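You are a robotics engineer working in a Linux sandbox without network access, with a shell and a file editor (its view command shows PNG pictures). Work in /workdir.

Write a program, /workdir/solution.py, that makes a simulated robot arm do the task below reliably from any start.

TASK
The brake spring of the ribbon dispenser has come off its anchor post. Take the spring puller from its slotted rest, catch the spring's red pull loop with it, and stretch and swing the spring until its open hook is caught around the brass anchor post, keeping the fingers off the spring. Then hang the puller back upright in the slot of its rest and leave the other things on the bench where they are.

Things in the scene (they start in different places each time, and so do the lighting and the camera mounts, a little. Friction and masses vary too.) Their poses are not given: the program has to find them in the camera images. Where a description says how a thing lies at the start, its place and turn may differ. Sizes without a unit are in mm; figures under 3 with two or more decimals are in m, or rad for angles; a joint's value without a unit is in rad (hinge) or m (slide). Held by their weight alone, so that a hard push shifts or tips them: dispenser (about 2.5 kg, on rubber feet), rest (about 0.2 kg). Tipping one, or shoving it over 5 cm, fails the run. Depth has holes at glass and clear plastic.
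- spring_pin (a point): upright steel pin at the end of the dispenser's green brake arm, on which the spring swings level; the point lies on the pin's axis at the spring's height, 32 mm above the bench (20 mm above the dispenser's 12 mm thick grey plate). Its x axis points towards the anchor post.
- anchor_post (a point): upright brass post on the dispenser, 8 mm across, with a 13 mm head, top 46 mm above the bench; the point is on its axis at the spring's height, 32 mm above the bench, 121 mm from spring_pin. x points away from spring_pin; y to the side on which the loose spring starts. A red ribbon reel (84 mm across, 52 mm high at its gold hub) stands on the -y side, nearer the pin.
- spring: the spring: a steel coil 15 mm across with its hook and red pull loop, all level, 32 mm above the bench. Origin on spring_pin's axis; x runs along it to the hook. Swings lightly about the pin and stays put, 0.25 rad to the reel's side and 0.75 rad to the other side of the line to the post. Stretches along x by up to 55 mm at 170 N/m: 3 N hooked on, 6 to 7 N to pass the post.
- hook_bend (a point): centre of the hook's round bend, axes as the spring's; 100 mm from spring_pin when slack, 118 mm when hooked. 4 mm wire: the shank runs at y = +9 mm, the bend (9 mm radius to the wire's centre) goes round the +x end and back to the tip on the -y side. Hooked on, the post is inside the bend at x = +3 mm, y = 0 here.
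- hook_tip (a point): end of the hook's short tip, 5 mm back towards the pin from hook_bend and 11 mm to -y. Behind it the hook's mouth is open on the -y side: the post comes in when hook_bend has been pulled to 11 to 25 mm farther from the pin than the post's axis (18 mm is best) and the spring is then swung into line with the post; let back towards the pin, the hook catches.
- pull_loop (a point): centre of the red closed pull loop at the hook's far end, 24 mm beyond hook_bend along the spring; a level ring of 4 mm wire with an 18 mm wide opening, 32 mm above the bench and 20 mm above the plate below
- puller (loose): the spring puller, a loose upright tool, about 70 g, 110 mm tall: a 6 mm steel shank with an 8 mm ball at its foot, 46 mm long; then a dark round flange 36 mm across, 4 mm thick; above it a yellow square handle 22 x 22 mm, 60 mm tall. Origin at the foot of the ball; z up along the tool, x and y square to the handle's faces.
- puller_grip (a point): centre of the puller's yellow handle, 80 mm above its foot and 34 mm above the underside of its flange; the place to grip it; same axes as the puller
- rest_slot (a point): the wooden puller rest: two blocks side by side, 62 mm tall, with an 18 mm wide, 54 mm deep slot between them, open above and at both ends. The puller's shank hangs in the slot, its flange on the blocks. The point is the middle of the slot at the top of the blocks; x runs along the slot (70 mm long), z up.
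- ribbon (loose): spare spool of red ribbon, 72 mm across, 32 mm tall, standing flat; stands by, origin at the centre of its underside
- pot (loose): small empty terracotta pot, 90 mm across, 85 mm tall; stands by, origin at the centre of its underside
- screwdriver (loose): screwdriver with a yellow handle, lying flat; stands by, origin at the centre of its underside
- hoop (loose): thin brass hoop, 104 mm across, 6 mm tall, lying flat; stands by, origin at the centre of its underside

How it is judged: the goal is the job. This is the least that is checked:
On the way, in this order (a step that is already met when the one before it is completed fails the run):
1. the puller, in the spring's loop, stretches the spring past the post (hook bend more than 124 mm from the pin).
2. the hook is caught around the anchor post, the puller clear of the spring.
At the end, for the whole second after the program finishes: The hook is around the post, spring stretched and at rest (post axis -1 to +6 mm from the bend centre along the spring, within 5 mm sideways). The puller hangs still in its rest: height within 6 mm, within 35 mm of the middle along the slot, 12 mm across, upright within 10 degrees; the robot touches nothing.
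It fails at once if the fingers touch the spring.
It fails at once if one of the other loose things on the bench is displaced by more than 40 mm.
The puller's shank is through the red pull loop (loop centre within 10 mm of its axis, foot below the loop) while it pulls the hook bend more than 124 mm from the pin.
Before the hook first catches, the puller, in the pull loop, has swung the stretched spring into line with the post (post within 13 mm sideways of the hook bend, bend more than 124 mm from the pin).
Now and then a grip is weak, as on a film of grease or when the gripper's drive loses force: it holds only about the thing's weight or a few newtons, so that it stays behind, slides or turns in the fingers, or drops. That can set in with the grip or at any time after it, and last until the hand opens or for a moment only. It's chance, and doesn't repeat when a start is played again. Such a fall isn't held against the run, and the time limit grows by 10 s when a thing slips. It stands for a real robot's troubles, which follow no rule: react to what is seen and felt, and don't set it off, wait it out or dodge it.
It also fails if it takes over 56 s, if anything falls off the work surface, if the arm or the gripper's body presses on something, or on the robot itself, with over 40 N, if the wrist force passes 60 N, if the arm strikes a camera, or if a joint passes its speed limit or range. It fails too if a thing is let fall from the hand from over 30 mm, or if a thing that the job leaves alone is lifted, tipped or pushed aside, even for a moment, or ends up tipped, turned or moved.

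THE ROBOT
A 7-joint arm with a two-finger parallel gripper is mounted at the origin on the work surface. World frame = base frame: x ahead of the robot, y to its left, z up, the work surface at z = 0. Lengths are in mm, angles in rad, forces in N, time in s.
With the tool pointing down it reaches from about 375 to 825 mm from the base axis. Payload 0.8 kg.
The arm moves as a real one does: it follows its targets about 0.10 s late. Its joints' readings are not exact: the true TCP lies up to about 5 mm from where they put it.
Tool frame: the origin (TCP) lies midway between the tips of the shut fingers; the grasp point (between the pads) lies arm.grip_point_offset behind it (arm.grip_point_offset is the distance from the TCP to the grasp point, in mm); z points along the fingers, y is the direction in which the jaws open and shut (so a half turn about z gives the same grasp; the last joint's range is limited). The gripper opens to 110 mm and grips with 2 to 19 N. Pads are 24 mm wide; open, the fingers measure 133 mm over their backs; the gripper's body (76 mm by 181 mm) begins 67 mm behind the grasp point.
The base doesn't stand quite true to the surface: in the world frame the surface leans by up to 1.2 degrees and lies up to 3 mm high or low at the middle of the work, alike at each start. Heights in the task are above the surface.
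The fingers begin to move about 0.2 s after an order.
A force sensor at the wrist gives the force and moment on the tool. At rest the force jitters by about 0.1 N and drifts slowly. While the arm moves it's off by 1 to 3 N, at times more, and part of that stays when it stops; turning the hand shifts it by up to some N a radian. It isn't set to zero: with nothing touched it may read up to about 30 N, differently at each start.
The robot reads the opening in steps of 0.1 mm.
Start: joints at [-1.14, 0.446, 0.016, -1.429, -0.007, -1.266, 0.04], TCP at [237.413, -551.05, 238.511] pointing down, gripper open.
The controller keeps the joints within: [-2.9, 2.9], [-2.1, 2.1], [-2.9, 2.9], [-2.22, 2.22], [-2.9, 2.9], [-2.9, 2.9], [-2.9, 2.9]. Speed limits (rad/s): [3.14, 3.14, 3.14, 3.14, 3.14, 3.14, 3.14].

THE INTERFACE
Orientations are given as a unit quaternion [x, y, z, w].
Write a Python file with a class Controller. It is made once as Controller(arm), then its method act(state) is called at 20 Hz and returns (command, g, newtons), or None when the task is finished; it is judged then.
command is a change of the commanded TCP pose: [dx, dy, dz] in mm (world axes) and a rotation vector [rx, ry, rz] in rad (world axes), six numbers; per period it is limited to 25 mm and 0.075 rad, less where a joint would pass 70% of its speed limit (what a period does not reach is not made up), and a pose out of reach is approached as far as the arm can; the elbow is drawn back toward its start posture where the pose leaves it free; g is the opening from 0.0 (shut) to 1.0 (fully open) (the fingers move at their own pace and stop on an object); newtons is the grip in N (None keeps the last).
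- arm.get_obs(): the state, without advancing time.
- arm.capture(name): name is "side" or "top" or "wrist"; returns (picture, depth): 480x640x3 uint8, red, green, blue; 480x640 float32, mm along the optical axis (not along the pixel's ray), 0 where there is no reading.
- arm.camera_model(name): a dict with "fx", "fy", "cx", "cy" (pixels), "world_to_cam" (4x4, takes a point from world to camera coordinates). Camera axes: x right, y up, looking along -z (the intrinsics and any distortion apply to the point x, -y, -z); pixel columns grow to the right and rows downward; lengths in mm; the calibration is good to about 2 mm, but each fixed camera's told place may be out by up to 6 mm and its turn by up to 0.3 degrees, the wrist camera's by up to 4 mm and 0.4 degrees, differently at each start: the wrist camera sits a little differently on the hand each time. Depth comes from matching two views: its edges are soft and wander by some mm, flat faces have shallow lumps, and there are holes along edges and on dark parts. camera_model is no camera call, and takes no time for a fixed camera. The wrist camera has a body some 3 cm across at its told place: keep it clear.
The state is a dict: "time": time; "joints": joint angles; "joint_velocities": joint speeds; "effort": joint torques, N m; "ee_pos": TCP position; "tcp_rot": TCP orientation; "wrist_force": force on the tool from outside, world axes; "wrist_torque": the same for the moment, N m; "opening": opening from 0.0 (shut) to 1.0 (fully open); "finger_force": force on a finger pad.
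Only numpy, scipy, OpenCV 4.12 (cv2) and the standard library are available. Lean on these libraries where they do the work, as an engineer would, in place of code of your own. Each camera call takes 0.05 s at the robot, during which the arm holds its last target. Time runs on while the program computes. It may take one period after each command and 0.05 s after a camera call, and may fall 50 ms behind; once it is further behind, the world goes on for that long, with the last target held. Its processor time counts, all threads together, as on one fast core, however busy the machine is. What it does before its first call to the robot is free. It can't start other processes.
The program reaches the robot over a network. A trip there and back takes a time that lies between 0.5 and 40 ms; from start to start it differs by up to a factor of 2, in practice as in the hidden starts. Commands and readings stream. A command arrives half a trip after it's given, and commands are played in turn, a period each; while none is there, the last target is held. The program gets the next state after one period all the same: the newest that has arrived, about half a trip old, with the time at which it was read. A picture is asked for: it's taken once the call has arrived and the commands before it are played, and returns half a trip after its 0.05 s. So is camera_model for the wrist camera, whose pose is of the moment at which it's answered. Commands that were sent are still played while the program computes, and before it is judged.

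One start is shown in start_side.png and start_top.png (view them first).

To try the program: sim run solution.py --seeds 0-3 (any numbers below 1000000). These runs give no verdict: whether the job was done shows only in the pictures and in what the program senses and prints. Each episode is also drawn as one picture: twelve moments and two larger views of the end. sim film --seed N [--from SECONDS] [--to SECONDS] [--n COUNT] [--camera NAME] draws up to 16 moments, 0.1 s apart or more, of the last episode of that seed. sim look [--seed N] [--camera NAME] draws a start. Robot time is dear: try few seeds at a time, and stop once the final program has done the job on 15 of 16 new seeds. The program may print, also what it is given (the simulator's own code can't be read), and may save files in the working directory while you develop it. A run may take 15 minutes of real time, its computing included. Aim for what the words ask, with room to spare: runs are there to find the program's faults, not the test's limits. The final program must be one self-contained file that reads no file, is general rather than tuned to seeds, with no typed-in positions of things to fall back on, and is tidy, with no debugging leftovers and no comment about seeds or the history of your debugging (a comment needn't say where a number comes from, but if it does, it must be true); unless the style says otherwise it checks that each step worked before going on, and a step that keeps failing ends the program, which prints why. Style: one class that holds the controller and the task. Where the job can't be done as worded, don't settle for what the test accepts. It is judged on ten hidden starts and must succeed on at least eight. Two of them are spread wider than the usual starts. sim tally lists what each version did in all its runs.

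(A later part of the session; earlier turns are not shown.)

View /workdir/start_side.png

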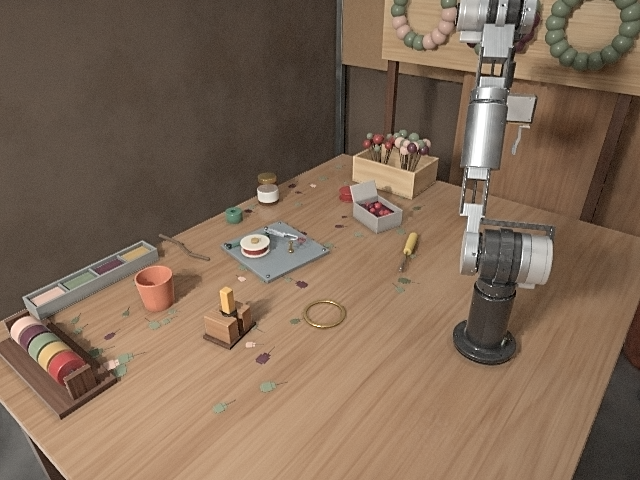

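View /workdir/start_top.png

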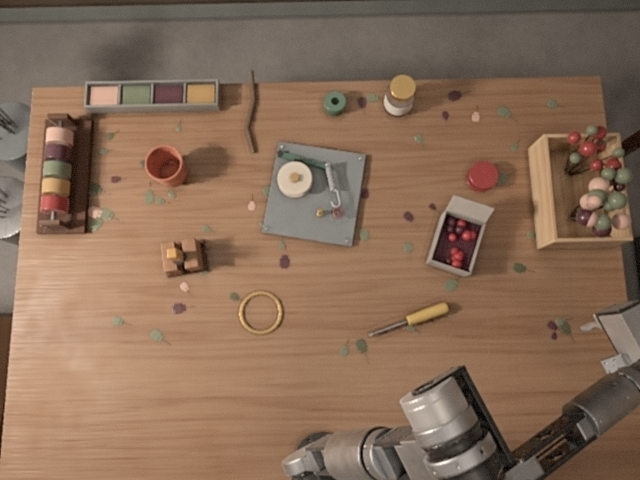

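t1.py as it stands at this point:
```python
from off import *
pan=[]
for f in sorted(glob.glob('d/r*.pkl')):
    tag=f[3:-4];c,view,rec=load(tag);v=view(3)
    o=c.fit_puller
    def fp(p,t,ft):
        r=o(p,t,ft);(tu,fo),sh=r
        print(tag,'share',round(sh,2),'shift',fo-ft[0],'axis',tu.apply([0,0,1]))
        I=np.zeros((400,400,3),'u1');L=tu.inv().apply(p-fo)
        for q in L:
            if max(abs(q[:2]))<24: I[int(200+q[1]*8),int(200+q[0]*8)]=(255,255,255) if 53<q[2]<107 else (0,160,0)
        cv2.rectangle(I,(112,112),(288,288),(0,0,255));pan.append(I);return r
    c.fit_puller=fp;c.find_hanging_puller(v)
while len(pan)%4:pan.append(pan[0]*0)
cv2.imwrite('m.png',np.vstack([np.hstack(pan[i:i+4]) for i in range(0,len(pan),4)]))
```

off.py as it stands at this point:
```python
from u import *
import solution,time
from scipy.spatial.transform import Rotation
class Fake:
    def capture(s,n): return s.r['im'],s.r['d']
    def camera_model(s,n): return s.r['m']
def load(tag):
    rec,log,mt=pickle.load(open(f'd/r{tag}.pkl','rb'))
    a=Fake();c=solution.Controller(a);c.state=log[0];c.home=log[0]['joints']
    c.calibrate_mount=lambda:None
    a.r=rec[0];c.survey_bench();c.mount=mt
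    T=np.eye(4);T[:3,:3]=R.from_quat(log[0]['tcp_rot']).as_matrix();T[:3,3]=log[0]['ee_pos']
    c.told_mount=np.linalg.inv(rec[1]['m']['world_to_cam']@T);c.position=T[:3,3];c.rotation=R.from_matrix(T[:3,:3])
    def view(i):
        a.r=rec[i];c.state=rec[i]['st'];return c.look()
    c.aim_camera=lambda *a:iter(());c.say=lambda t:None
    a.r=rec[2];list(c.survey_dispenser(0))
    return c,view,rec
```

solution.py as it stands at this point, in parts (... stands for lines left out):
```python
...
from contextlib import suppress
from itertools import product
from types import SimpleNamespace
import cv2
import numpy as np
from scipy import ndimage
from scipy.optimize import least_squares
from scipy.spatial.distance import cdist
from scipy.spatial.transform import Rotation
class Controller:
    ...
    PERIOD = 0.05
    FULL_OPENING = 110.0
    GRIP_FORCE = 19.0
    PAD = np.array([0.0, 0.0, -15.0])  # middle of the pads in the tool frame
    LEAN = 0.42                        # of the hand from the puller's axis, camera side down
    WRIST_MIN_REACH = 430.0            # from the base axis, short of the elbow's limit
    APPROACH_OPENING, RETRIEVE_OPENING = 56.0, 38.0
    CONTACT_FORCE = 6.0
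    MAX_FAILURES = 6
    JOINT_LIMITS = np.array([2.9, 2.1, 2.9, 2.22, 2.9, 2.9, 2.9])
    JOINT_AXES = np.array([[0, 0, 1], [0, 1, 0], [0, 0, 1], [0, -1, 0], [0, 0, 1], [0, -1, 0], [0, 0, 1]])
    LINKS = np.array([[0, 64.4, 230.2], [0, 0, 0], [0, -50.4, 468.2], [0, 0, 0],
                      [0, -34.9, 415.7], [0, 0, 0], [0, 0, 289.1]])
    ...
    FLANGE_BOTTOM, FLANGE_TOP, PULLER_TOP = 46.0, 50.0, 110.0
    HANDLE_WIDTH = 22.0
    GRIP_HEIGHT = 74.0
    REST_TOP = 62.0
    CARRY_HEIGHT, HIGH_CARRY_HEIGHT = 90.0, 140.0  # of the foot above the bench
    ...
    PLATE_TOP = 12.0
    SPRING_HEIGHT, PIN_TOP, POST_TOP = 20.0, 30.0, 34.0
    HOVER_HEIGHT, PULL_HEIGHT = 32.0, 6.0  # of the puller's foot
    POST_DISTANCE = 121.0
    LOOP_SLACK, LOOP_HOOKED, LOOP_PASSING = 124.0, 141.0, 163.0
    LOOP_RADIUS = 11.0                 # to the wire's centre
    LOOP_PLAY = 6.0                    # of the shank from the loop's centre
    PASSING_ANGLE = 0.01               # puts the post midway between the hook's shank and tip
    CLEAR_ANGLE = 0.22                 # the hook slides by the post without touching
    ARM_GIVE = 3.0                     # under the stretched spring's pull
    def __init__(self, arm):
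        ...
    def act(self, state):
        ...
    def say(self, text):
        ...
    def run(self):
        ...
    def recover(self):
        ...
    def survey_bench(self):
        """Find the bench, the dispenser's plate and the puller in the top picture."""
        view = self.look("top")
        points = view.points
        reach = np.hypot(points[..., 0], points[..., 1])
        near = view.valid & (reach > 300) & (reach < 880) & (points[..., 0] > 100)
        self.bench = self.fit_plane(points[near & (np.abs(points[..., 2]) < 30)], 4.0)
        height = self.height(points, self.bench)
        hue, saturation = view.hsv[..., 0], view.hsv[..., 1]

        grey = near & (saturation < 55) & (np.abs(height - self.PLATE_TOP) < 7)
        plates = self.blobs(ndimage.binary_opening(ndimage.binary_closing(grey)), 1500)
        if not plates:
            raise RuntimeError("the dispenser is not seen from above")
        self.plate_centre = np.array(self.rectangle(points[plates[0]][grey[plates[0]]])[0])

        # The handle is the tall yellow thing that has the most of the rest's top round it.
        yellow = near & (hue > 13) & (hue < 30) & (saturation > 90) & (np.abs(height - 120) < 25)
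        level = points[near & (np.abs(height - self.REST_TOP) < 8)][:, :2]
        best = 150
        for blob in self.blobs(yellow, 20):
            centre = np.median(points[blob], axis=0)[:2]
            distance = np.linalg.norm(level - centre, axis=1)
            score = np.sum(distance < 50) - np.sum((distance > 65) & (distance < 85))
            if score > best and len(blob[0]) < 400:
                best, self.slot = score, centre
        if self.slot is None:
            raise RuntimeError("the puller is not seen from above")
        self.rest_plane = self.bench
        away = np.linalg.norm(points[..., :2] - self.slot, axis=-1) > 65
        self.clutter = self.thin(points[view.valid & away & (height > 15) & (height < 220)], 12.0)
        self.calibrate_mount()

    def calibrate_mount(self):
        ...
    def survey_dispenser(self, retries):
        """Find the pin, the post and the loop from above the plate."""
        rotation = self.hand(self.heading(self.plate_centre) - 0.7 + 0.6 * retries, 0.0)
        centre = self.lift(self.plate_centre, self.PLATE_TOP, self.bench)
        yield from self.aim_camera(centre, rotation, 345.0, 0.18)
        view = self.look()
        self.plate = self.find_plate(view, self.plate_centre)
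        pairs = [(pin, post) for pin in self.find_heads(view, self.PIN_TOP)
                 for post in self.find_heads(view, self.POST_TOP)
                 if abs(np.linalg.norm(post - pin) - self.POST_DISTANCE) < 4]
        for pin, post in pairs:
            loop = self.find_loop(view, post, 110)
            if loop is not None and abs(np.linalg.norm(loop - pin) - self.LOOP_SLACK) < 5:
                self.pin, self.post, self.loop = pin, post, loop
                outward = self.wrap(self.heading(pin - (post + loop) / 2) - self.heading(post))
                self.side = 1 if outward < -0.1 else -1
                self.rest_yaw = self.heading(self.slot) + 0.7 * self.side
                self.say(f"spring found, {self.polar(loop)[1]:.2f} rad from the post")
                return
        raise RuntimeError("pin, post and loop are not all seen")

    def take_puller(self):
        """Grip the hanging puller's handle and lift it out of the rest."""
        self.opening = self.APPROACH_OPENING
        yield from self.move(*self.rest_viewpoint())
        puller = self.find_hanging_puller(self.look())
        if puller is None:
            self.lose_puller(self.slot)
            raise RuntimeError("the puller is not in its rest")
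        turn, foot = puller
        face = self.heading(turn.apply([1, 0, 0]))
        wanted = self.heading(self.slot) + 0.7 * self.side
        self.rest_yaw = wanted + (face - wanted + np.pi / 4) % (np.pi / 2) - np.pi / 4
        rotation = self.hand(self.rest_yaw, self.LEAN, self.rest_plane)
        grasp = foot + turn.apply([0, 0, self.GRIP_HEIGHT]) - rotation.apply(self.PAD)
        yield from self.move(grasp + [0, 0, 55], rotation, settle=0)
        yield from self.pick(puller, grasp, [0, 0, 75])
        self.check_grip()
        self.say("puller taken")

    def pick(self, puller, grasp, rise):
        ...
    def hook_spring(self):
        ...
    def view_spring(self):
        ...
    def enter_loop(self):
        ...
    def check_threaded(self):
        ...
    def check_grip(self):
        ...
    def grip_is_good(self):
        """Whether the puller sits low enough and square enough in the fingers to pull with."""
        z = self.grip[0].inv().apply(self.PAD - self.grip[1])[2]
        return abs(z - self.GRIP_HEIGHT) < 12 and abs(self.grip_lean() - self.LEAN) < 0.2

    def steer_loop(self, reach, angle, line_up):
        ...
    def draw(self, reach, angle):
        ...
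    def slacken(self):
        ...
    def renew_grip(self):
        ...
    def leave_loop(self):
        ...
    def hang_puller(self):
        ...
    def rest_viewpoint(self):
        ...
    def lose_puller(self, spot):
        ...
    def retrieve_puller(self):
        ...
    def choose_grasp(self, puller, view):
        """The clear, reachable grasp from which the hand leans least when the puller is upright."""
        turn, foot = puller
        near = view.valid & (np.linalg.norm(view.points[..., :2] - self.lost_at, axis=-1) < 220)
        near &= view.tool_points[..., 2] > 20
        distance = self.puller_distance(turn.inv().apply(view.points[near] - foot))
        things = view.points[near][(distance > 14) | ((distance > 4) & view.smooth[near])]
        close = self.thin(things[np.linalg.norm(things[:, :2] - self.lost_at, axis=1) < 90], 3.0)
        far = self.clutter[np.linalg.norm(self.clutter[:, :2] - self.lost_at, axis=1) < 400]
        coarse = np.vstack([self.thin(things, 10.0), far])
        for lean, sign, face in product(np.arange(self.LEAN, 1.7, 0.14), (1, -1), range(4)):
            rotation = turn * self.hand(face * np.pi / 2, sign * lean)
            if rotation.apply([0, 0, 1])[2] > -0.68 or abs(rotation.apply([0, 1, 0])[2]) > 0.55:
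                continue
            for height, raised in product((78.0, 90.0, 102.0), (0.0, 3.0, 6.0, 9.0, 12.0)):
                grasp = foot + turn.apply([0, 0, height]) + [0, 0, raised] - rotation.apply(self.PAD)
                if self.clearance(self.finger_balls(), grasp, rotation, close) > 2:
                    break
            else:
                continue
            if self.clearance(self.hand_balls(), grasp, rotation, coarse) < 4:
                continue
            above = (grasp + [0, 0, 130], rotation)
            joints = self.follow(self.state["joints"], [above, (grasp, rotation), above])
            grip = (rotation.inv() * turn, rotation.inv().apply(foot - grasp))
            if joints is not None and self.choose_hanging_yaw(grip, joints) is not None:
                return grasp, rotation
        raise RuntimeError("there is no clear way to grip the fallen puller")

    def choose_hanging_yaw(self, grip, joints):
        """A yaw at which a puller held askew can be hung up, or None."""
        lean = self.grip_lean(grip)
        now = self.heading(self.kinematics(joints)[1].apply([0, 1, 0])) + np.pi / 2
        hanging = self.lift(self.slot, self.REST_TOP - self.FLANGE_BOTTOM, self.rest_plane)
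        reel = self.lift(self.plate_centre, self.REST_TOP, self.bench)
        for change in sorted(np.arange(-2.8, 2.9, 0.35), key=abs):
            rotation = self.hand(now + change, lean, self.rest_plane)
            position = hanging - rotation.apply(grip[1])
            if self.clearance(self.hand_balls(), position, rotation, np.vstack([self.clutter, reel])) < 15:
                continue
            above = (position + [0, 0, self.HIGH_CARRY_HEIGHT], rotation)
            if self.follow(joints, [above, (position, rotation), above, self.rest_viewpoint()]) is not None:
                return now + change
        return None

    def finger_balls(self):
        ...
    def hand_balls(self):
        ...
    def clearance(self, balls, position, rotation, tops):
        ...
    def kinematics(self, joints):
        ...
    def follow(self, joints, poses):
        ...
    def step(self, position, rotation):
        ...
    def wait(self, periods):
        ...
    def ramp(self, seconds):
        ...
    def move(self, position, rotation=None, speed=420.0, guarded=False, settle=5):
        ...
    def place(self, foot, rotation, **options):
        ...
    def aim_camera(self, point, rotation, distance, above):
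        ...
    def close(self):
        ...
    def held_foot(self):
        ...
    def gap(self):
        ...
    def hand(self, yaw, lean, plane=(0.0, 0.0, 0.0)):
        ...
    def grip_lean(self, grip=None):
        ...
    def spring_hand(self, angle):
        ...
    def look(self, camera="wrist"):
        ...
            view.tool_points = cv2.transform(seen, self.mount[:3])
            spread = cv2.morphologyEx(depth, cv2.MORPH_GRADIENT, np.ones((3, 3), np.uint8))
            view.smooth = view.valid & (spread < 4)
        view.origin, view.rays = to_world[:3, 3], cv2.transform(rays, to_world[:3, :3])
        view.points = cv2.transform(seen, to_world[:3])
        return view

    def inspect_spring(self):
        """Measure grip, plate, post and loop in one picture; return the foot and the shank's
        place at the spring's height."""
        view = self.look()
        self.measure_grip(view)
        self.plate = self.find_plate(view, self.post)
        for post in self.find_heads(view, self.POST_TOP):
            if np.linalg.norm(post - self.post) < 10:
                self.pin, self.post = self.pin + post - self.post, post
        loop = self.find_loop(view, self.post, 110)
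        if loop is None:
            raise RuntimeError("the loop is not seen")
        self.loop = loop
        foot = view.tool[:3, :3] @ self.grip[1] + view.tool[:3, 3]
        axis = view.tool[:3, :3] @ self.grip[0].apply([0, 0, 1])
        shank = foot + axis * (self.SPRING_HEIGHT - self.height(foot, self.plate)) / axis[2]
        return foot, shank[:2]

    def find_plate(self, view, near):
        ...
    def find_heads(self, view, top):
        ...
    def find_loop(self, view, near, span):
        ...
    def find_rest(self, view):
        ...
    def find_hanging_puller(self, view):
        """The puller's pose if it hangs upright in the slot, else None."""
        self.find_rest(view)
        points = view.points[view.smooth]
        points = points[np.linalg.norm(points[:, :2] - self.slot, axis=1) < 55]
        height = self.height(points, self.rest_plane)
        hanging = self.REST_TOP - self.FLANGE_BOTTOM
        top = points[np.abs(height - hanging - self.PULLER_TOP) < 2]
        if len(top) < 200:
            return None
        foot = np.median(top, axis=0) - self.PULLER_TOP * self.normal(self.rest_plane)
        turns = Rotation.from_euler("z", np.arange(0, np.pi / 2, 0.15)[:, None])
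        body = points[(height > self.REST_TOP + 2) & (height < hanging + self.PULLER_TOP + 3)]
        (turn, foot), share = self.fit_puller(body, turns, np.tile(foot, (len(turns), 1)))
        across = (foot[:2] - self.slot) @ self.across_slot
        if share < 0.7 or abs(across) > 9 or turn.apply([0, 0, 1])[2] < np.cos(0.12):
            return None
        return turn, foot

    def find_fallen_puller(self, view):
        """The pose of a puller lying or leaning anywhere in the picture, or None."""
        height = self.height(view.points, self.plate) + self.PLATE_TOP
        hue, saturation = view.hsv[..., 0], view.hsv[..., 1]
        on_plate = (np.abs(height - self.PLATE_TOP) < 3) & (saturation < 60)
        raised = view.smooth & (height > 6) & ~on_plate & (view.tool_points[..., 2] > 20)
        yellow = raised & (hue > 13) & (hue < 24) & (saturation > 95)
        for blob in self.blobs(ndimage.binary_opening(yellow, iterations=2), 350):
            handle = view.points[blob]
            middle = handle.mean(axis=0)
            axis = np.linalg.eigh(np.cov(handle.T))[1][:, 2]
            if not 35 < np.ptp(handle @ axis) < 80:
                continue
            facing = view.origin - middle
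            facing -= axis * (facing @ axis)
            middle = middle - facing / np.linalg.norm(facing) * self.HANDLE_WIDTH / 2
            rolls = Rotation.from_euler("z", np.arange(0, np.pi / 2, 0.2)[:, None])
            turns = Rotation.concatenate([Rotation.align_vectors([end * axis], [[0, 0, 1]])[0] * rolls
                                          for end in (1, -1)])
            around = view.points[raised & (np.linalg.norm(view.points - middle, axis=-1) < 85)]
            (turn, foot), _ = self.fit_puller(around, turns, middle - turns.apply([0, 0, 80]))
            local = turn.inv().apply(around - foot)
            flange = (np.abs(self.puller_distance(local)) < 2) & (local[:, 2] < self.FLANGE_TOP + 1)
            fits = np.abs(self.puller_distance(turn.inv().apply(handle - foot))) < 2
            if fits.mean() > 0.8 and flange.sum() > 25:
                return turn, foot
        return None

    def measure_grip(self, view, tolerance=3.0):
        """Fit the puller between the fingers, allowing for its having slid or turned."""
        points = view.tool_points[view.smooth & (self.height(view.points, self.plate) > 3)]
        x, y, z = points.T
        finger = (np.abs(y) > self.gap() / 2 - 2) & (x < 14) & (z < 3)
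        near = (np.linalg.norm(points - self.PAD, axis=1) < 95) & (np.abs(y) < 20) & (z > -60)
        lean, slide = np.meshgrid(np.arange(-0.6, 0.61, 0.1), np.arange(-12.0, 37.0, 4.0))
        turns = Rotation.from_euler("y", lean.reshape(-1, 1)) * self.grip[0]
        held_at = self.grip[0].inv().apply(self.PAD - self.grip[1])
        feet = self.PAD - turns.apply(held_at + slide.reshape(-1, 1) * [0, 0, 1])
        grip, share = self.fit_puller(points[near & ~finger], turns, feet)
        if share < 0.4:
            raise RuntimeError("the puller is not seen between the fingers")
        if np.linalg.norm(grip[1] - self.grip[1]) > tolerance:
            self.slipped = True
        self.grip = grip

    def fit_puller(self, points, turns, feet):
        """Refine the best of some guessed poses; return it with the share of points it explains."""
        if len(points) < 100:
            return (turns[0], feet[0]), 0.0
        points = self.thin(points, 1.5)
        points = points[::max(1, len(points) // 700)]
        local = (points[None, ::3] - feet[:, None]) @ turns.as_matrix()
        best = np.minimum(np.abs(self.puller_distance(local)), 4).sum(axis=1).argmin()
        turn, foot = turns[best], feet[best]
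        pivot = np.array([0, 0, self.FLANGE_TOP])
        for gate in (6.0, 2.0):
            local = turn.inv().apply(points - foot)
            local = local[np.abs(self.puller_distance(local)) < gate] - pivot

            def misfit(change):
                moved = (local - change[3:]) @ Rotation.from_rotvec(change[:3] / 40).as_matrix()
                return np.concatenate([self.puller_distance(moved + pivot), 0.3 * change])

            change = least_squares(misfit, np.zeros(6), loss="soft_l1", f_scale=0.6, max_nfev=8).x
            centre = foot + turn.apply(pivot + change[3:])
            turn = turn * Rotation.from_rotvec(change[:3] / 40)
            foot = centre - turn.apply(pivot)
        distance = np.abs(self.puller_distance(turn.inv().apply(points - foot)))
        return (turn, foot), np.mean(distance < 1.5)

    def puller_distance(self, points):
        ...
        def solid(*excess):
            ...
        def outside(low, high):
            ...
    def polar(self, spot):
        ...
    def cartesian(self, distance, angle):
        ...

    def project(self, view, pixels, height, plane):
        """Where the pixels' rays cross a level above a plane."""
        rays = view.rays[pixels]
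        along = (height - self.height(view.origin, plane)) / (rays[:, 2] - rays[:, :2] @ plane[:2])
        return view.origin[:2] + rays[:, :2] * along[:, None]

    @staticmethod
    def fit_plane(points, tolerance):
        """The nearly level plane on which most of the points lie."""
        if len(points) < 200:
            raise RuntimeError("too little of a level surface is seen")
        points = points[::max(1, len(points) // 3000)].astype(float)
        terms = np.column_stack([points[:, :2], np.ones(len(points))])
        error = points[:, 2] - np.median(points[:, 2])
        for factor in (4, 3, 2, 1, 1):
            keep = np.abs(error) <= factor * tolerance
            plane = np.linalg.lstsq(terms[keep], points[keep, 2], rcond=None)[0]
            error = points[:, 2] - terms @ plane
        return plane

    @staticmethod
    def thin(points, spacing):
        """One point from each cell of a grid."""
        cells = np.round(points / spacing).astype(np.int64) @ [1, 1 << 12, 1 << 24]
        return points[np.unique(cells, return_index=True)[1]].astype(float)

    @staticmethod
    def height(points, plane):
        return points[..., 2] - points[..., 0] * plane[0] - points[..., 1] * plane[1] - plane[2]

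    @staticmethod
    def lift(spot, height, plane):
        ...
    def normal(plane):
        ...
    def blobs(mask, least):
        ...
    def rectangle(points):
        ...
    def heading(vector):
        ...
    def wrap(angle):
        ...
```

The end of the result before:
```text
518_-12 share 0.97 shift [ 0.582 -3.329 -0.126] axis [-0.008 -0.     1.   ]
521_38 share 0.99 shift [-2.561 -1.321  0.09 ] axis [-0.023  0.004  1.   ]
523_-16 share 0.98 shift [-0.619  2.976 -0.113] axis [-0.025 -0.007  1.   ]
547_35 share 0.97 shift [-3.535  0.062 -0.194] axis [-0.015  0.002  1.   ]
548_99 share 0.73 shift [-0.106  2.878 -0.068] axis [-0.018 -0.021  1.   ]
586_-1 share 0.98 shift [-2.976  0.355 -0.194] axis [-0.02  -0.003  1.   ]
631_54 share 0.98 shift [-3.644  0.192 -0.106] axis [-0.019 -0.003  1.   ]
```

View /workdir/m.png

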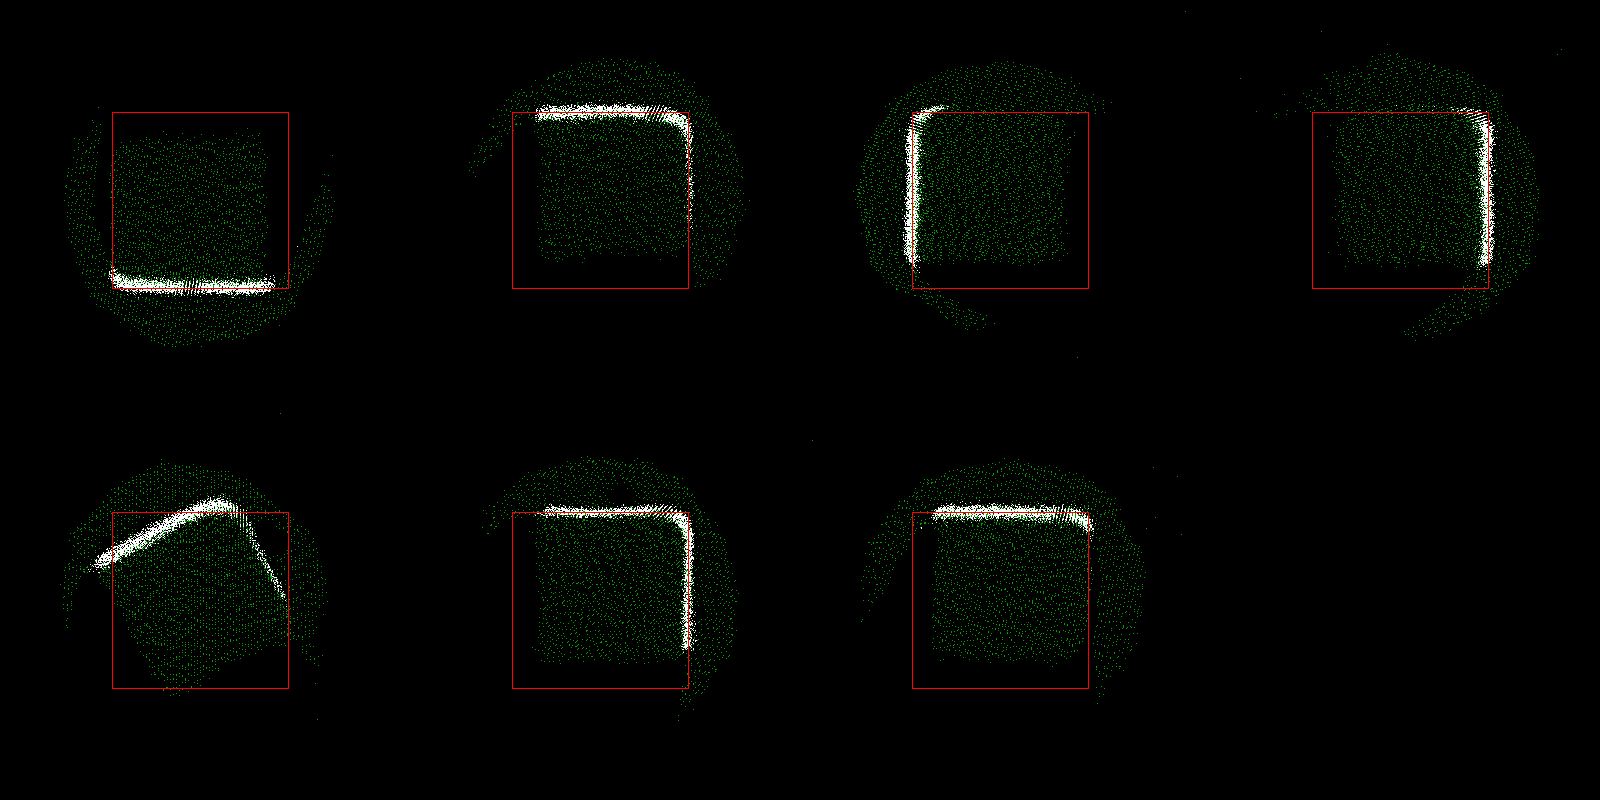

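```bash
cd /workdir; cat > p3.py <<'E'
exec(open('ed.py').read())
rep('''        foot = np.median(top, axis=0) - self.PULLER_TOP * self.normal(self.rest_plane)
        turns = Rotation.from_euler("z", np.arange(0, np.pi / 2, 0.15)[:, None])
''','''        centre = np.append(self.rectangle(top)[0], np.median(top[:, 2]))
        foot = centre - self.PULLER_TOP * self.normal(self.rest_plane)
        guesses = np.array(list(product(np.arange(0, np.pi / 2, 0.1), (-2, 0, 2), (-2, 0, 2), [0])))
''')
rep("self.fit_puller(body, turns, np.tile(foot, (len(turns), 1)))",'self.fit_puller(body, Rotation.from_euler("z", guesses[:, :1]), foot + guesses[:, 1:])')
rep("share < 0.7 or","share < 0.85 or")
rep("f_scale=0.6, max_nfev=8","f_scale=0.6, x_scale=4.0, max_nfev=8")
rep("(x < 14) & (z < 3)","((x < 14) | (z < -30)) & (z < 3)")
rep("-  0.7","") if 0 else None
rep("345.0, 0.18","360.0, 0.08")
rep("        if share < 0.4:","        if share < 0.5:")
rep('''        yield from self.pick(puller, grasp, [0, 0, 75])
        self.check_grip()
''','''        yield from self.pick(puller, grasp, [0, 0, 75])
        self.check_grip()
        if not self.grip_is_good():
            raise RuntimeError("the handle does not sit square in the fingers")
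''')
rep('''        return abs(z - self.GRIP_HEIGHT) < 12 and abs(self.grip_lean() - self.LEAN) < 0.2''',
'''        square = self.gap() < self.HANDLE_WIDTH + 2
        return square and abs(z - self.GRIP_HEIGHT) < 12 and abs(self.grip_lean() - self.LEAN) < 0.2''')
rep('''            flange = (np.abs(self.puller_distance(local)) < 2) & (local[:, 2] < self.FLANGE_TOP + 1)
            fits = np.abs(self.puller_distance(turn.inv().apply(handle - foot))) < 2
            if fits.mean() > 0.8 and flange.sum() > 25:
''','''            fits = np.abs(self.puller_distance(local)) < 2
            flange = fits & dark[around] & (np.hypot(local[:, 0], local[:, 1]) > 14)
            if fits[yellow[around]].mean() > 0.8 and flange.sum() > 12:
''')
rep('''            around = view.points[raised & (np.linalg.norm(view.points - middle, axis=-1) < 85)]
            (turn, foot), _ = self.fit_puller(around, turns, middle - turns.apply([0, 0, 80]))
            local = turn.inv().apply(around - foot)
''','''            around = raised & (np.linalg.norm(view.points - middle, axis=-1) < 85)
            (turn, foot), _ = self.fit_puller(view.points[around], turns, middle - turns.apply([0, 0, 80]))
            local = turn.inv().apply(view.points[around] - foot)
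''')
rep('''            fits = np.abs(self.puller_distance(local)) < 2
            flange = fits & dark[around] & (np.hypot(local[:, 0], local[:, 1]) > 14)
            if fits[yellow[around]].mean() > 0.8 and flange.sum() > 12:
''','''            flange = dark[around] & (np.abs(self.puller_distance(local)) < 3) & (np.hypot(*local[:, :2].T) > 13)
            fits = np.abs(self.puller_distance(turn.inv().apply(handle - foot))) < 1.5
            if fits.mean() > 0.85 and flange.sum() > 10:
''')
rep('''        yellow = raised & (hue > 13) & (hue < 24) & (saturation > 95)
''','''        yellow = raised & (hue > 13) & (hue < 30) & (saturation > 95)
        dark = view.hsv[..., 2] < 85
''')
rep('''            if not 35 < np.ptp(handle @ axis) < 80:
                continue
''','''            if not 35 < np.ptp(handle @ axis) < 75 or np.median(hue[blob]) > 21:
                continue
''')
open('solution.py','w').write(s)
E
python3 p3.py; python3 t1.py; cat > t2.py <<'E'
from off import *
import collections,sys
for tag,ii in (('631_54',(5,6,7)),('548_99',(5,6,9))):
    c,view,rec=load(tag);c.find_hanging_puller(view(3))
    for i in ii:
        v=view(i);p=c.find_fallen_puller(v)
        if p is None: print('none');continue
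        print(tag,i,p[1],p[0].apply([0,0,1]))
        if i!=6: continue
        c.lost_at=(p[1]+p[0].apply([0,0,50]))[:2]
        cl,fo=c.clearance,c.follow;L=[]
        def cl2(b,pos,r,t):
            x=cl(b,pos,r,t);L.append(f"{'f' if len(b)>40 else 'H'}{x:.0f}");return x
        def fo2(j,ps):
            x=fo(j,ps);L.append(f"IK{len(ps)}:{x is not None} z{ps[0][1].apply([0,0,1]).round(1)} x{ps[0][1].apply([1,0,0]).round(1)}\n");return x
        c.clearance,c.follow=cl2,fo2
        try: print(c.choose_grasp(p,v))
        except RuntimeError as e: print(e)
        print(' '.join(L));c.clearance,c.follow=cl,fo
E
python3 t2.py
```

```text
518_-12 share 0.97 shift [ 2.471 -0.093 -0.117] axis [-0.009 -0.001  1.   ]
521_38 share 0.99 shift [0.218 0.641 0.096] axis [-0.022  0.003  1.   ]
523_-16 share 0.98 shift [ 1.693  3.829 -0.113] axis [-0.025 -0.007  1.   ]
547_35 share 0.97 shift [-0.054  2.059 -0.198] axis [-0.015  0.002  1.   ]
548_99 share 0.99 shift [ 0.181  3.649 -0.054] axis [-0.012 -0.005  1.   ]
586_-1 share 0.98 shift [-0.184  2.286 -0.194] axis [-0.02  -0.003  1.   ]
631_54 share 0.98 shift [-0.594  2.038 -0.117] axis [-0.019 -0.004  1.   ]
631_54 5 [536.713   3.509  47.074] [-0.013 -0.946 -0.325]
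631_54 6 [539.719   1.184  46.173] [-0.043 -0.947 -0.318]
there is no clear way to grip the fallen puller
f-4 f-4 f-4 f-4 f-4 f-5 f-5 f-5 f-5 f-5 f-5 f-4 f-4 f-4 f-4 f-4 f-4 f-4 f-4 f-4 f-5 f-5 f-5 f-5 f-5 f-5 f-4 f-4 f-4 f-4 f-3 f-3 f-3 f-3 f-3 f-5 f-5 f-5 f-5 f-5 f-6 f-5 f-5 f-5 f-5 f-3 f-3 f-3 f-3 f-3 f-5 f-5 f-5 f-5 f-5 f-6 f-5 f-5 f-5 f-5 f1 f1 f1 f1 f1 f-5 f-5 f-5 f-5 f-5 f-6 f-5 f-5 f-5 f-5 f1 f1 f1 f1 f1 f-5 f-5 f-5 f-5 f-5 f-6 f-5 f-5 f-5 f-5 f2 f4 H-42 f2 f4 H-42 f2 f5 H-48 f2 f5 H-48
631_54 7 [537.654   1.884  46.713] [-0.01  -0.946 -0.325]
548_99 5 [351.505  43.65   27.757] [ 0.361  0.928 -0.097]
548_99 6 [351.02   43.644  27.691] [ 0.348  0.933 -0.093]
there is no clear way to grip the fallen puller
f-5 f-2 f1 f4 H-22 f-5 f-2 f1 f4 H-22 f-4 f-2 f1 f4 H-23 f-4 f-2 f1 f4 H-23 f-4 f-2 f1 f4 H-23 f-4 f-2 f1 f4 H-23 f-5 f-2 f1 f4 H-25 f-5 f-2 f1 f4 H-25 f-4 f-1 f2 f5 H-22 f-4 f-1 f2 f5 H-22 f-3 f-0 f3 H-24 f-3 f-0 f3 H-24
548_99 9 [350.909  43.557  27.855] [ 0.357  0.929 -0.094]
```

```bash
cd /workdir; cat > p4.py <<'E'
exec(open('ed.py').read())
rep("        near &= view.tool_points[..., 2] > 20\n","        near &= self.past_fingers(view)\n")
rep("(view.tool_points[..., 2] > 20)\n","self.past_fingers(view)\n")
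rep('''    def inspect_spring(''','''    @staticmethod
    def past_fingers(view):
        """Mask of the picture without the hand and the soft edges of its depth."""
        return ~ndimage.maximum_filter(view.valid & (view.tool_points[..., 2] < 20), 13)

    def inspect_spring(''')
rep("        self.clutter = self.thin(points[view.valid & away & (height > 15) & (height < 220)], 12.0)",
"""        arm = ndimage.maximum_filter(view.valid & (height > 300), 11)
        self.clutter = self.thin(points[view.valid & away & ~arm & (height > 15)], 12.0)""")
open('solution.py','w').write(s)
E
python3 p4.py; python3 t2.py; python3 -c "
from off import *
c,view,rec=load('548_99');print(len(c.clutter))
I=np.zeros((1000,1600,3),'u1')
col=hv(c.clutter[:,2][None],0,250,np.ones((1,len(c.clutter))))[0]
for k in np.argsort(c.clutter[:,2]):
    p=c.clutter[k];cv2.circle(I,(int(800-p[1]),int(900-p[0])),4,col[k].tolist(),-1)
cv2.imwrite('m.png',I)"
```

View /workdir/m.png

```text
631_54 5 [536.592   3.476  47.171] [-0.01  -0.945 -0.326]
631_54 6 [539.719   1.184  46.173] [-0.043 -0.947 -0.318]
(array([537.025, -62.238,  13.678]), Rotation.from_matrix(array([[ 0.026,  0.999,  0.045],
                            [ 0.715, -0.05 ,  0.698],
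                            [ 0.699,  0.014, -0.715]])))
f0 f3 H43 IK3:True z[ 0.   0.7 -0.7] x[0.  0.7 0.7]
 H50 IK4:False z[-0.  -0.9 -0.4] x[ 0.   0.4 -0.9]
 H40 IK4:False z[-0.3 -0.8 -0.4] x[ 0.2  0.4 -0.9]
 H57 IK4:False z[ 0.3 -0.9 -0.4] x[-0.1  0.4 -0.9]
 H5 H57 IK4:True z[ 0.6 -0.7 -0.4] x[-0.2  0.3 -0.9]

631_54 7 [537.654   1.884  46.713] [-0.01  -0.946 -0.325]
548_99 5 [351.505  43.65   27.757] [ 0.361  0.928 -0.097]
548_99 6 [351.02   43.644  27.691] [ 0.348  0.933 -0.093]
(array([375.079, 107.441,  17.804]), Rotation.from_matrix(array([[ 0.282,  0.938, -0.203],
                            [ 0.722, -0.347, -0.599],
                            [-0.632,  0.022, -0.775]])))
f-5 f-2 f1 f4 H38 IK3:False z[-0.2 -0.6 -0.8] x[-0.3 -0.7  0.6]
 f-5 f-2 f1 f4 H24 IK3:True z[-0.2 -0.6 -0.8] x[ 0.3  0.7 -0.6]
 H98 IK4:True z[ 0.3  0.8 -0.5] x[0.2 0.5 0.8]

548_99 9 [350.909  43.557  27.855] [ 0.357  0.929 -0.094]
4375
```

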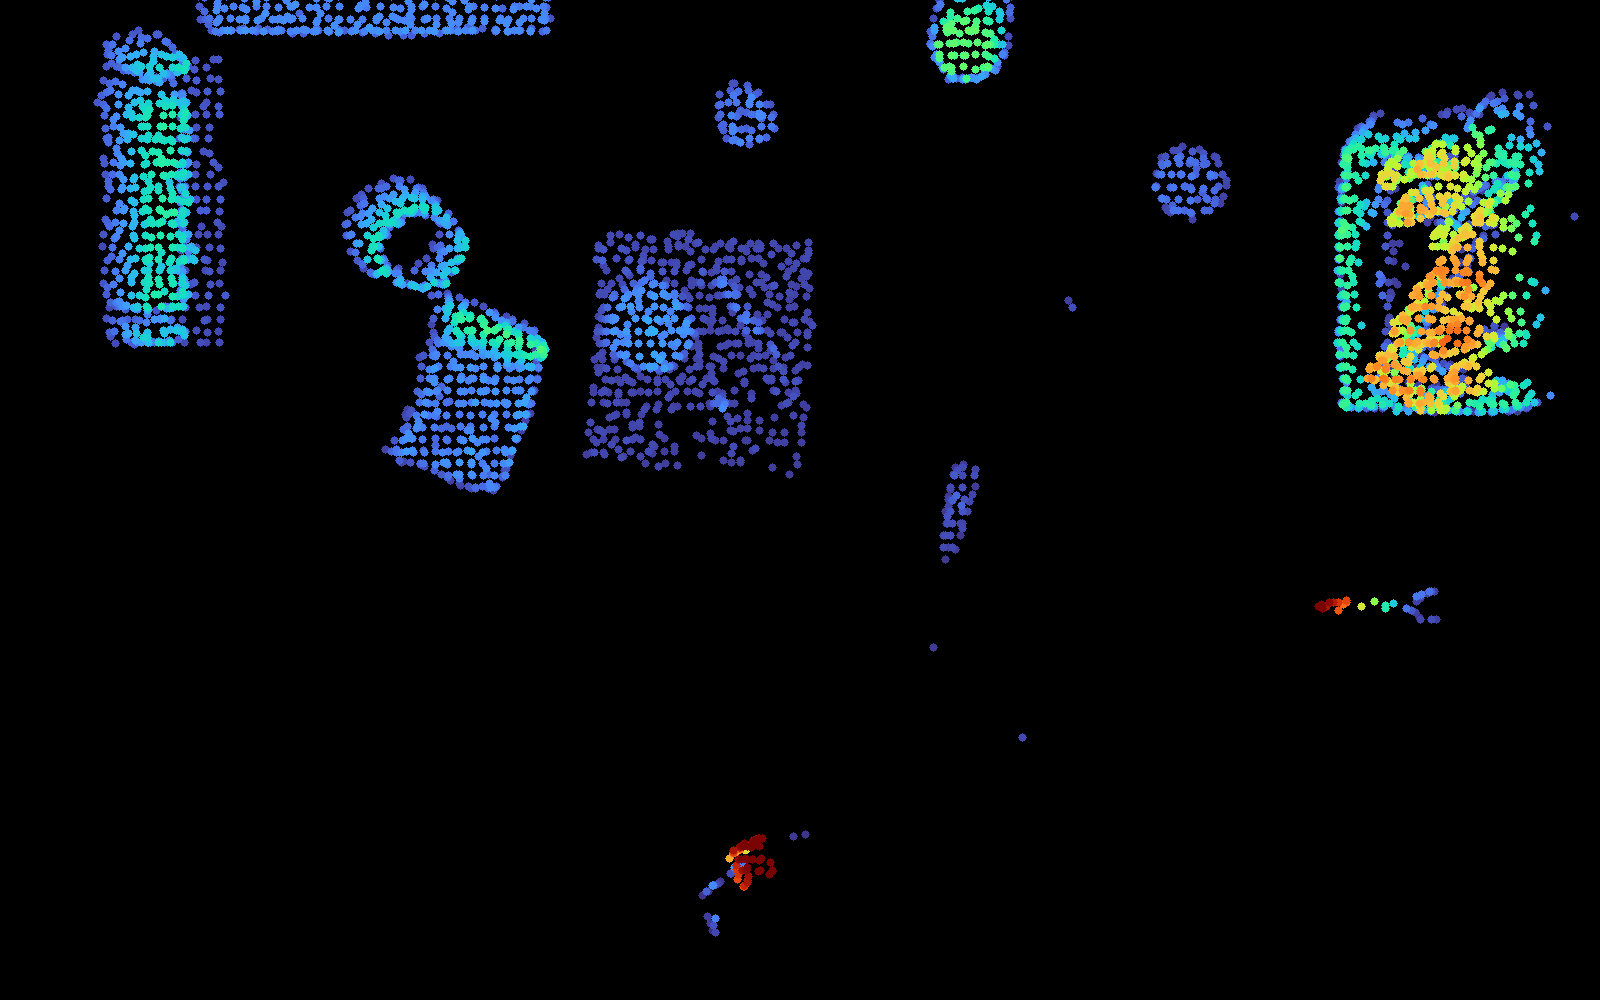

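```bash
cd /workdir; cat > p5.py <<'E'
exec(open('ed.py').read())
rep("(height > 300), 11)","(height > 220), 15)")
rep("        reel = self.lift(self.plate_centre, self.REST_TOP, self.bench)\n","")
rep("np.vstack([self.clutter, reel])","self.clutter")
open('solution.py','w').write(s)
E
python3 p5.py; sed -i 's/len(s.log)%3==0/len(s.log)%8==0/' dbg.txt; (cat solution.py dbg.txt; echo "INJECT=drop('puller taken',0.7)") > dev.py; sim run dev.py --seeds 5-7 | grep -v '^ *grip.*side.*share 0.[89]'
```

```text
seed 5: ran (46.22 s, 0.62 s of it while the program computed)
  peaks (forces smoothed over 0.04 s; joint_speed as a share of its limit): {'wrist_N': 6.87, 'joint_speed': 0.71}
  printed:
      3.1 s  spring found, 0.24 rad from the post
          rest [578.81 274.27] [0.45 0.9 ]
      6.9 s  puller taken
          ! 8.18 gap 39.4 ff 0.0
      8.5 s  failed: the puller has left the fingers
     11.1 s  fallen puller found
          fallen foot [451.07  68.5   23.01] axis [-0.16 -0.98 -0.11] x [-0.04 -0.11  0.99]
          cpu 0.24
          grasp [440.57   1.55  11.68] z [ 0.12  0.64 -0.76] x [0.11 0.75 0.65]
     15.8 s  puller picked up
          rest [577.84 275.  ] [0.45 0.89]
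     24.2 s  puller hung up
          rest [577.68 275.38] [0.45 0.9 ]
     28.3 s  puller taken
          loop 122.3 lat 28.0 shank-loop [ 0.   33.64] foot h 50.2 post [580.65  32.91] F [  4.87 -22.76  -4.15]
          grip [31.49  0.1  52.93] lean 0.427 side 0.020 share 0.79 gap 22.1 ff 18.9
          loop 122.9 lat 28.0 shank-loop [2.18 0.93] foot h 33.8 post [580.65  32.91] F [  5.22 -22.93  -4.56]
          grip [31.56  0.12 52.99] lean 0.428 side 0.018 share 0.78 gap 22.1 ff 18.9
          loop 122.0 lat 28.0 shank-loop [-0.42  0.01] foot h 6.8 post [580.65  32.91] F [  5.36 -23.01  -5.04]
     32.8 s  puller in the loop
          loop 160.4 lat 27.0 shank-loop [-7.26 -0.81] foot h 8.9 post [580.53  31.73] F [ 11.75 -21.51  -5.33]
     34.3 s  spring stretched
          loop 160.1 lat 2.3 shank-loop [-7.33  0.83] foot h 8.8 post [579.98  32.66] F [ 11.41 -23.41  -5.54]
     35.5 s  spring in line with the post
          grip [31.6   0.19 52.99] lean 0.430 side 0.016 share 0.76 gap 22.1 ff 18.9
          loop 140.3 lat -0.7 shank-loop [-3.06  0.69] foot h 7.2 post [580.82  32.42] F [  5.24 -22.65  -4.57]
          grip [31.44 -0.34 53.06] lean 0.427 side 0.019 share 0.73 gap 22.1 ff 18.9
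          loop 140.1 lat -0.9 shank-loop [ 1.6  -0.29] foot h 7.8 post [580.06  32.43] F [  4.41 -22.99  -4.65]
          grip [31.74  0.17 52.89] lean 0.433 side 0.015 share 0.72 gap 22.1 ff 18.9
          loop 140.0 lat -0.3 shank-loop [4.97 4.83] foot h 50.9 post [579.05  33.12] F [  5.13 -23.48  -4.75]
     38.6 s  puller out of the loop, spring hooked
          rest [578.41 276.93] [0.45 0.89]
          rest [578.28 276.81] [0.44 0.9 ]
     44.7 s  puller hung up
     44.7 s  done: the spring is hooked and the puller hangs in its rest
    saved 631_54 qmin [-1.14  0.18 -0.25 -2.06 -0.94 -1.99 -2.45] qmax [ 0.98  1.07  0.44 -0.72  0.82 -0.81  1.38]
seed 6: ran (46.56 s, 1.6 s of it while the program computed)
  peaks (forces smoothed over 0.04 s; joint_speed as a share of its limit): {'wrist_N': 7.11, 'joint_speed': 0.55}
  printed:
      3.2 s  spring found, 0.55 rad from the post
          rest [ 544.08 -229.07] [-0.18  0.98]
      7.9 s  puller taken
          ! 9.17 gap 39.5 ff 0.0
      9.5 s  failed: the puller has left the fingers
     11.8 s  fallen puller found
          fallen foot [494.61   2.83  42.57] axis [ 0.31  0.95 -0.1 ] x [-0.04 -0.09 -0.99]
          cpu 0.8
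          grasp [523.49  91.88  31.5 ] z [-0.17 -0.5  -0.85] x [-0.26 -0.81  0.52]
     17.5 s  puller picked up
          rest [ 541.43 -231.23] [-0.17  0.99]
     23.7 s  puller hung up
          rest [ 542.25 -230.69] [-0.18  0.98]
     28.3 s  puller taken
          loop 121.9 lat 70.0 shank-loop [-33.19  65.55] foot h 49.8 post [500.61  77.16] F [-10.09  25.37   2.84]
          loop 122.0 lat 69.4 shank-loop [ 1.33 -2.06] foot h 33.7 post [500.61  77.16] F [-10.36  24.81   2.22]
          loop 121.8 lat 70.1 shank-loop [-0.48  0.1 ] foot h 6.2 post [500.61  77.16] F [-10.54  25.     2.76]
     32.2 s  puller in the loop
          loop 161.2 lat 69.7 shank-loop [-6.49 -2.91] foot h 7.3 post [500.59  75.78] F [-4.09 28.21  2.08]
     33.7 s  spring stretched
          loop 159.2 lat 5.9 shank-loop [-7.28  0.39] foot h 7.5 post [499.47  77.39] F [-3.13 24.27  1.82]
          loop 162.5 lat 1.3 shank-loop [-7.34  0.78] foot h 8.3 post [499.79  77.02] F [-2.32 23.96  1.94]
     36.9 s  spring in line with the post
          loop 140.5 lat -0.3 shank-loop [-1.91 -1.77] foot h 6.4 post [500.42  77.67] F [-9.46 24.17  2.73]
          loop 140.0 lat -0.5 shank-loop [1.26 3.08] foot h 49.1 post [499.64  77.93] F [-9.54 24.31  2.63]
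     39.8 s  puller out of the loop, spring hooked
          rest [ 543.44 -230.61] [-0.17  0.99]
          rest [ 544.28 -229.24] [-0.17  0.99]
     45.0 s  puller hung up
     45.0 s  done: the spring is hooked and the puller hangs in its rest
    saved 548_99 qmin [-1.14  0.09 -0.16 -2.05 -0.44 -1.66 -0.  ] qmax [ 0.53  0.87  0.37 -1.26  0.86 -0.78  2.47]
seed 7: ran (26.67 s, 0.73 s of it while the program computed)
  peaks (forces smoothed over 0.04 s; joint_speed as a share of its limit): {'wrist_N': 8.48, 'joint_speed': 0.51}
  printed:
      2.8 s  spring found, 0.32 rad from the post
          rest [ 520.73 -440.9 ] [-0.3   0.96]
      7.6 s  puller taken
          ! 8.72 gap 37.6 ff 0.0
          ! 9.12 gap 13.8 ff 0.0
      9.1 s  failed: the puller has left the fingers
     11.5 s  fallen puller found
          fallen foot [ 470.09 -196.04   12.3 ] axis [0.55 0.81 0.19] x [ 0.06  0.19 -0.98]
          cpu 0.13
          grasp [ 506.55 -141.48   28.85] z [-0.44 -0.59 -0.68] x [-0.34 -0.59  0.73]
     17.0 s  puller picked up
          loop 123.0 lat -8.4 shank-loop [-7.58 -5.06] foot h 49.4 post [523.67 -41.83] F [  5.31 -17.84   1.04]
          loop 122.3 lat -9.1 shank-loop [-0.08 -0.77] foot h 33.2 post [523.47 -42.34] F [  5.09 -18.14   1.5 ]
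          grip [28.25 -0.77 58.17] lean 0.535 side -0.007 share 0.72 gap 21.9 ff 18.9
          loop 121.5 lat -8.2 shank-loop [-0.65  1.41] foot h 6.6 post [522.9  -41.28] F [  4.49 -16.51   1.51]
     21.3 s  puller in the loop
          loop 159.4 lat -15.6 shank-loop [-7.45 -0.78] foot h 9.3 post [522.78 -42.42] F [ 13.13 -16.07   1.24]
     22.8 s  failed: the puller has slipped in the fingers
          loop 159.5 lat -15.5 shank-loop [-7.18 -0.93] foot h 9.4 post [522.94 -42.31] F [ 13.13 -16.07   1.24]
     24.8 s  failed: the loop is not seen
     24.8 s  failed: the loop is not seen
     24.8 s  failed: the loop is not seen
     24.8 s  failed: the loop is not seen
     24.8 s  giving up: too many failed steps
    saved 577_-23 qmin [-1.14  0.17 -0.28 -1.96 -0.57 -1.74  0.04] qmax [ 0.28  0.97  0.26 -0.88  0.64 -0.91  2.42]
seed 5 drawn, picture: /workdir/pics/film_17_5.png
seed 6 drawn, picture: /workdir/pics/film_17_6.png
seed 7 drawn, picture: /workdir/pics/film_17_7.png
3 run
```

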